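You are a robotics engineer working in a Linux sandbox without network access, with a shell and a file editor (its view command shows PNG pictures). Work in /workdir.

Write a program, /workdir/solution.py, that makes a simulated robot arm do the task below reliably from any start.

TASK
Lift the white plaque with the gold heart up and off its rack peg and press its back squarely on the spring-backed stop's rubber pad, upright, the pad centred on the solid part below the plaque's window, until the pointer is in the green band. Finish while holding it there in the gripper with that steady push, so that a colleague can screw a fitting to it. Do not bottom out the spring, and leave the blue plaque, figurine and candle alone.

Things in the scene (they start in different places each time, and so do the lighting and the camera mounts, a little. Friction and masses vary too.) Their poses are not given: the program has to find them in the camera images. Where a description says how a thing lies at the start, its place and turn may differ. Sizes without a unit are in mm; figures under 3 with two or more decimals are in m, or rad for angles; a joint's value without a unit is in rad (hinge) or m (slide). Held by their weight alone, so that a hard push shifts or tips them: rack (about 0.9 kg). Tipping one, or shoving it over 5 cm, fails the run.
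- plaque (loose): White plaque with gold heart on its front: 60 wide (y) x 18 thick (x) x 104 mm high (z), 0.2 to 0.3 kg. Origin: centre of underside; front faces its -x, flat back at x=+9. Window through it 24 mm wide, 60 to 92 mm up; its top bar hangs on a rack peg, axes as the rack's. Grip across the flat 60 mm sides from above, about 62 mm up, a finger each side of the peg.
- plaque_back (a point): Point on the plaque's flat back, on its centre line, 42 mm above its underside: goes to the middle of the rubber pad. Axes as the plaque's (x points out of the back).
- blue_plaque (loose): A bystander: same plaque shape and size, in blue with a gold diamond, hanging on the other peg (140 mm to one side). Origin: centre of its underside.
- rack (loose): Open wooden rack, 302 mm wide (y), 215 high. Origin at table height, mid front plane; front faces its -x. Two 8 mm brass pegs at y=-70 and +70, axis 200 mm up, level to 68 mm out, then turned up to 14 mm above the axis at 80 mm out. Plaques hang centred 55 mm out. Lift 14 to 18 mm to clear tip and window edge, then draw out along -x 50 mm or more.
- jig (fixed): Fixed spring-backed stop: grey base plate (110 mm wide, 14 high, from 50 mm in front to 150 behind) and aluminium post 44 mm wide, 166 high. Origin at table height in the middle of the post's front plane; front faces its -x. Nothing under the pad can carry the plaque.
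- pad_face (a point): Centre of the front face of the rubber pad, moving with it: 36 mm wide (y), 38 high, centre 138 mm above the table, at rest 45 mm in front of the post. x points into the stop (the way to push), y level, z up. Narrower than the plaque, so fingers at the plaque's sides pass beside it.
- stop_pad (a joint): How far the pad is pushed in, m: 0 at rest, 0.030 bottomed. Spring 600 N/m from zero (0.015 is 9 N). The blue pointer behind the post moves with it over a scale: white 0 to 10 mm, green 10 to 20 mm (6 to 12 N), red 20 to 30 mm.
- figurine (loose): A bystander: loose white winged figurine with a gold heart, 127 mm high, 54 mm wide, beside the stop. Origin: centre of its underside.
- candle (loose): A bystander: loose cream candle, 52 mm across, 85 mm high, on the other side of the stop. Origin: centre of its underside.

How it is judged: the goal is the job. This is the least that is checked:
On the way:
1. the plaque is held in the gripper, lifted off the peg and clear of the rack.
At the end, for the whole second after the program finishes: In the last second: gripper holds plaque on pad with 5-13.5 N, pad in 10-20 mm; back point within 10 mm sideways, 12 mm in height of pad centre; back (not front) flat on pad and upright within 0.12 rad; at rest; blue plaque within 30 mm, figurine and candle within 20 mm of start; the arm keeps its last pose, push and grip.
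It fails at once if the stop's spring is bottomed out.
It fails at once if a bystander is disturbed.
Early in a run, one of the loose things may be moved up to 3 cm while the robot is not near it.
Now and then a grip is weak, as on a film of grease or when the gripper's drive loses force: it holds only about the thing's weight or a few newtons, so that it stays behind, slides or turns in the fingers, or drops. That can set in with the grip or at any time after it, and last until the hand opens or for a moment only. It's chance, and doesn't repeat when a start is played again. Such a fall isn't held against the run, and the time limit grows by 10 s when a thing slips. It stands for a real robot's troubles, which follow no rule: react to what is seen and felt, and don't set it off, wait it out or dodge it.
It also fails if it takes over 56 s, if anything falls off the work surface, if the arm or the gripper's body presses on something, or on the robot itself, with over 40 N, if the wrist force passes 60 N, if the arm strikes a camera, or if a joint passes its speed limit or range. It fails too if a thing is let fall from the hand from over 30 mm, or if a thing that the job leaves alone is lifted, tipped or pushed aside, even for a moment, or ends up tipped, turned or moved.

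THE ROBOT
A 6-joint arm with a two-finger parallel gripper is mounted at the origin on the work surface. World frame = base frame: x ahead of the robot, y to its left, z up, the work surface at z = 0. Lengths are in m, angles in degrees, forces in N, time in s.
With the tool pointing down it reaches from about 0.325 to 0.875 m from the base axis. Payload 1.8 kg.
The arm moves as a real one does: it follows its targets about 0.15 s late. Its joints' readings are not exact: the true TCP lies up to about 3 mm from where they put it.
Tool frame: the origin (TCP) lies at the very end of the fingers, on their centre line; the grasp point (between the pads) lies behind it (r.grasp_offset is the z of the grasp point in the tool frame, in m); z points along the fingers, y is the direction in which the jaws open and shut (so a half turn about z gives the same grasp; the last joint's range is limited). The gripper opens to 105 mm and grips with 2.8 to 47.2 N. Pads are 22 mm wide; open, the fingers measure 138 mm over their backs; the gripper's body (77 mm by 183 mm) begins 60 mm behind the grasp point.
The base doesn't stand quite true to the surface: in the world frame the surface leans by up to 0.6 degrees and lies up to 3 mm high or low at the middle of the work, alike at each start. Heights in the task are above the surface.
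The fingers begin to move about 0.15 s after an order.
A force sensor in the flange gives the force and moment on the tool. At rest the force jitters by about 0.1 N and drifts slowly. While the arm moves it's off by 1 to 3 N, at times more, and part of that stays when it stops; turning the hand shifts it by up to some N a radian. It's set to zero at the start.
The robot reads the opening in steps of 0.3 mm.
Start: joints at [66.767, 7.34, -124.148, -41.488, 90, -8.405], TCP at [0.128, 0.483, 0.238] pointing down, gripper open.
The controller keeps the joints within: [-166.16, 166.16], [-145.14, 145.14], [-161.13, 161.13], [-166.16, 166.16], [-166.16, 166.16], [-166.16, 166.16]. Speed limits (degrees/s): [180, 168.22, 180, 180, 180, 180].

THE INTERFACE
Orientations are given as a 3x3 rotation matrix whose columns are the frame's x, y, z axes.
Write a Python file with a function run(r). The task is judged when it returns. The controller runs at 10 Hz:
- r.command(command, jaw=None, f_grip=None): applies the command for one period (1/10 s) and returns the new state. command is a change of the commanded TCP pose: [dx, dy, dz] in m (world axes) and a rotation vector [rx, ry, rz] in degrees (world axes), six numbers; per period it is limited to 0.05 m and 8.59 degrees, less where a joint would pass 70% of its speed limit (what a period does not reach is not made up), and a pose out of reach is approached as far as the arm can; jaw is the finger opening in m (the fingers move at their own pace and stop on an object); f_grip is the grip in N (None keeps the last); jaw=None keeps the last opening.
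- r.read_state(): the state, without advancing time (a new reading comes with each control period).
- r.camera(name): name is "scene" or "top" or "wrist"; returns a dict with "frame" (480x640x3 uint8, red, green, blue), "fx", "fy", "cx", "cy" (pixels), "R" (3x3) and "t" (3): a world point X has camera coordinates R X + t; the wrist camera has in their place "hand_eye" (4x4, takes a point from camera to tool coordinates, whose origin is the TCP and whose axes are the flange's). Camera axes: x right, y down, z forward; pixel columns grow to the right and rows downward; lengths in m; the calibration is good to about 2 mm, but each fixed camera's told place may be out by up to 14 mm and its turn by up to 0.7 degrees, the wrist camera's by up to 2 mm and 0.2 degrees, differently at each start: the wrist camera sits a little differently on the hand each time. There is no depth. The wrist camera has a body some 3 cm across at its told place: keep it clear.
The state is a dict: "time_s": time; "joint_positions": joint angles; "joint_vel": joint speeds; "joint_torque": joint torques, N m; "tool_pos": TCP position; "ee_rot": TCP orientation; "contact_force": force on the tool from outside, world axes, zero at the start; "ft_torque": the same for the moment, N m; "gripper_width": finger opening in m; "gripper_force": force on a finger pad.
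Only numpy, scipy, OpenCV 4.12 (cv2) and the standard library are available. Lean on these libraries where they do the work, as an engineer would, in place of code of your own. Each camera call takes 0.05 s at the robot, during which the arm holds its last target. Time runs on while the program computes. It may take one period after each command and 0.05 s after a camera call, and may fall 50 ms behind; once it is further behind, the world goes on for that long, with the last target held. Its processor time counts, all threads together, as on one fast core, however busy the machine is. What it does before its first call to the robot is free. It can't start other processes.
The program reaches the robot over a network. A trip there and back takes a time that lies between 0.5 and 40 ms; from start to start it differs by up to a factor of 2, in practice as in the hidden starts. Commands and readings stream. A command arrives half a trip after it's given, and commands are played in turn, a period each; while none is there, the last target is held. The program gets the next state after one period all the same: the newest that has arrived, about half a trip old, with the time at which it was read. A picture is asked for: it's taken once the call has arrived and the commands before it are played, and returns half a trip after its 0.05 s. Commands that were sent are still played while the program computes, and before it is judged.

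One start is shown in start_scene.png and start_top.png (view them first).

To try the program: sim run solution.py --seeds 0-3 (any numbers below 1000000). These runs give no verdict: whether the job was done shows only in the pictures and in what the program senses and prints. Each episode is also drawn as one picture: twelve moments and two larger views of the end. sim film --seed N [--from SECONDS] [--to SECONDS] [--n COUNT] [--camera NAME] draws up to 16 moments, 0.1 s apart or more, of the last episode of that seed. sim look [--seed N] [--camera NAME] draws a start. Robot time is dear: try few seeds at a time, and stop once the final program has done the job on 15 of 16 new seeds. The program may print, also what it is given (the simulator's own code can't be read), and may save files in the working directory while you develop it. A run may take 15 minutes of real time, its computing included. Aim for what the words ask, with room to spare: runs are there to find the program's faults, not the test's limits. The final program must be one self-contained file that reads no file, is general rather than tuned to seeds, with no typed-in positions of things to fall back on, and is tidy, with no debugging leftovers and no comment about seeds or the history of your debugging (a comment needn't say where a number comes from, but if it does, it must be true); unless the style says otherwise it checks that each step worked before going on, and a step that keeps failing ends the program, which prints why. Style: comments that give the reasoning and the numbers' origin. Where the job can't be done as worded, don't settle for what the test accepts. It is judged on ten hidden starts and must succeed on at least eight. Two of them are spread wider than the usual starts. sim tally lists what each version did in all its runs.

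View /workdir/start_scene.png

View /workdir/start_top.png

```bash
cd /workdir; ls -la; sim --help; sim run --help; sim look --help; sim film --help; nproc; python3 -c "import cv2,scipy;print(cv2.__version__,scipy.__version__)"
```

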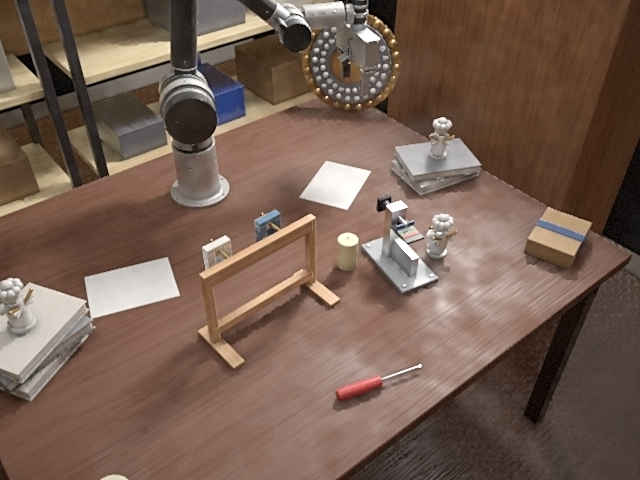

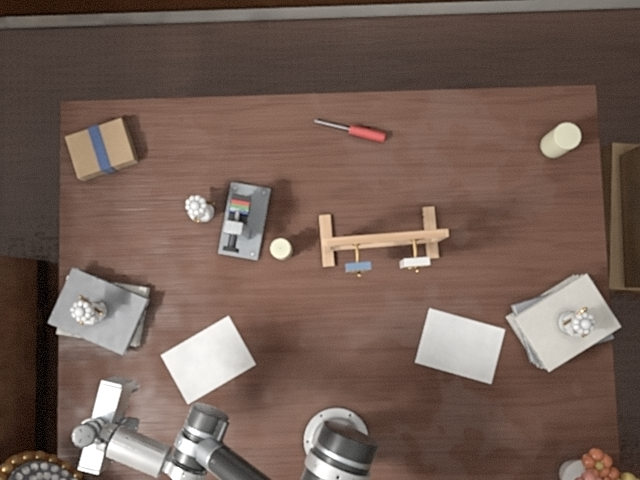

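```text
total 880
drwxr-xr-x  3 agent agent   4096 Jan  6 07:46 .
drwxr-xr-x 23 root  root    4096 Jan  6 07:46 ..
drwxr-xr-x  2 agent agent   4096 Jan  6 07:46 pics
-rw-r--r--  1 agent agent 450375 Jan  1  1970 start_scene.png
-rw-r--r--  1 agent agent 436223 Jan  1  1970 start_top.png
usage: sim [-h] {run,look,film,tally} ...

positional arguments:
  {run,look,film,tally}

options:
  -h, --help            show this help message and exit
usage: sim run [-h] [--seeds SEEDS] [--film] program

positional arguments:
  program

options:
  -h, --help     show this help message and exit
  --seeds SEEDS
  --film
usage: sim look [-h] [--seed SEED] [--camera CAMERA]

options:
  -h, --help       show this help message and exit
  --seed SEED
  --camera CAMERA
usage: sim film [-h] [--seed SEED] [--from START] [--to STOP] [--n N]
                [--camera CAMERA]

options:
  -h, --help       show this help message and exit
  --seed SEED
  --from START
  --to STOP
  --n N
  --camera CAMERA
4
4.12.0 1.16.1
```

```bash
cd /workdir; for s in 0 1 2 3 4 5 6 7; do sim look --seed $s --camera top; done; sim look --seed 0 --camera wrist; sim look --seed 1; ls pics; sim tally
```

```text
picture: /workdir/pics/look_1.png
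picture: /workdir/pics/look_2.png
picture: /workdir/pics/look_3.png
picture: /workdir/pics/look_4.png
picture: /workdir/pics/look_5.png
picture: /workdir/pics/look_6.png
picture: /workdir/pics/look_7.png
picture: /workdir/pics/look_8.png
picture: /workdir/pics/look_9.png
picture: /workdir/pics/look_10.png
look_1.png
look_10.png
look_2.png
look_3.png
look_4.png
look_5.png
look_6.png
look_7.png
look_8.png
look_9.png
no runs yet
```

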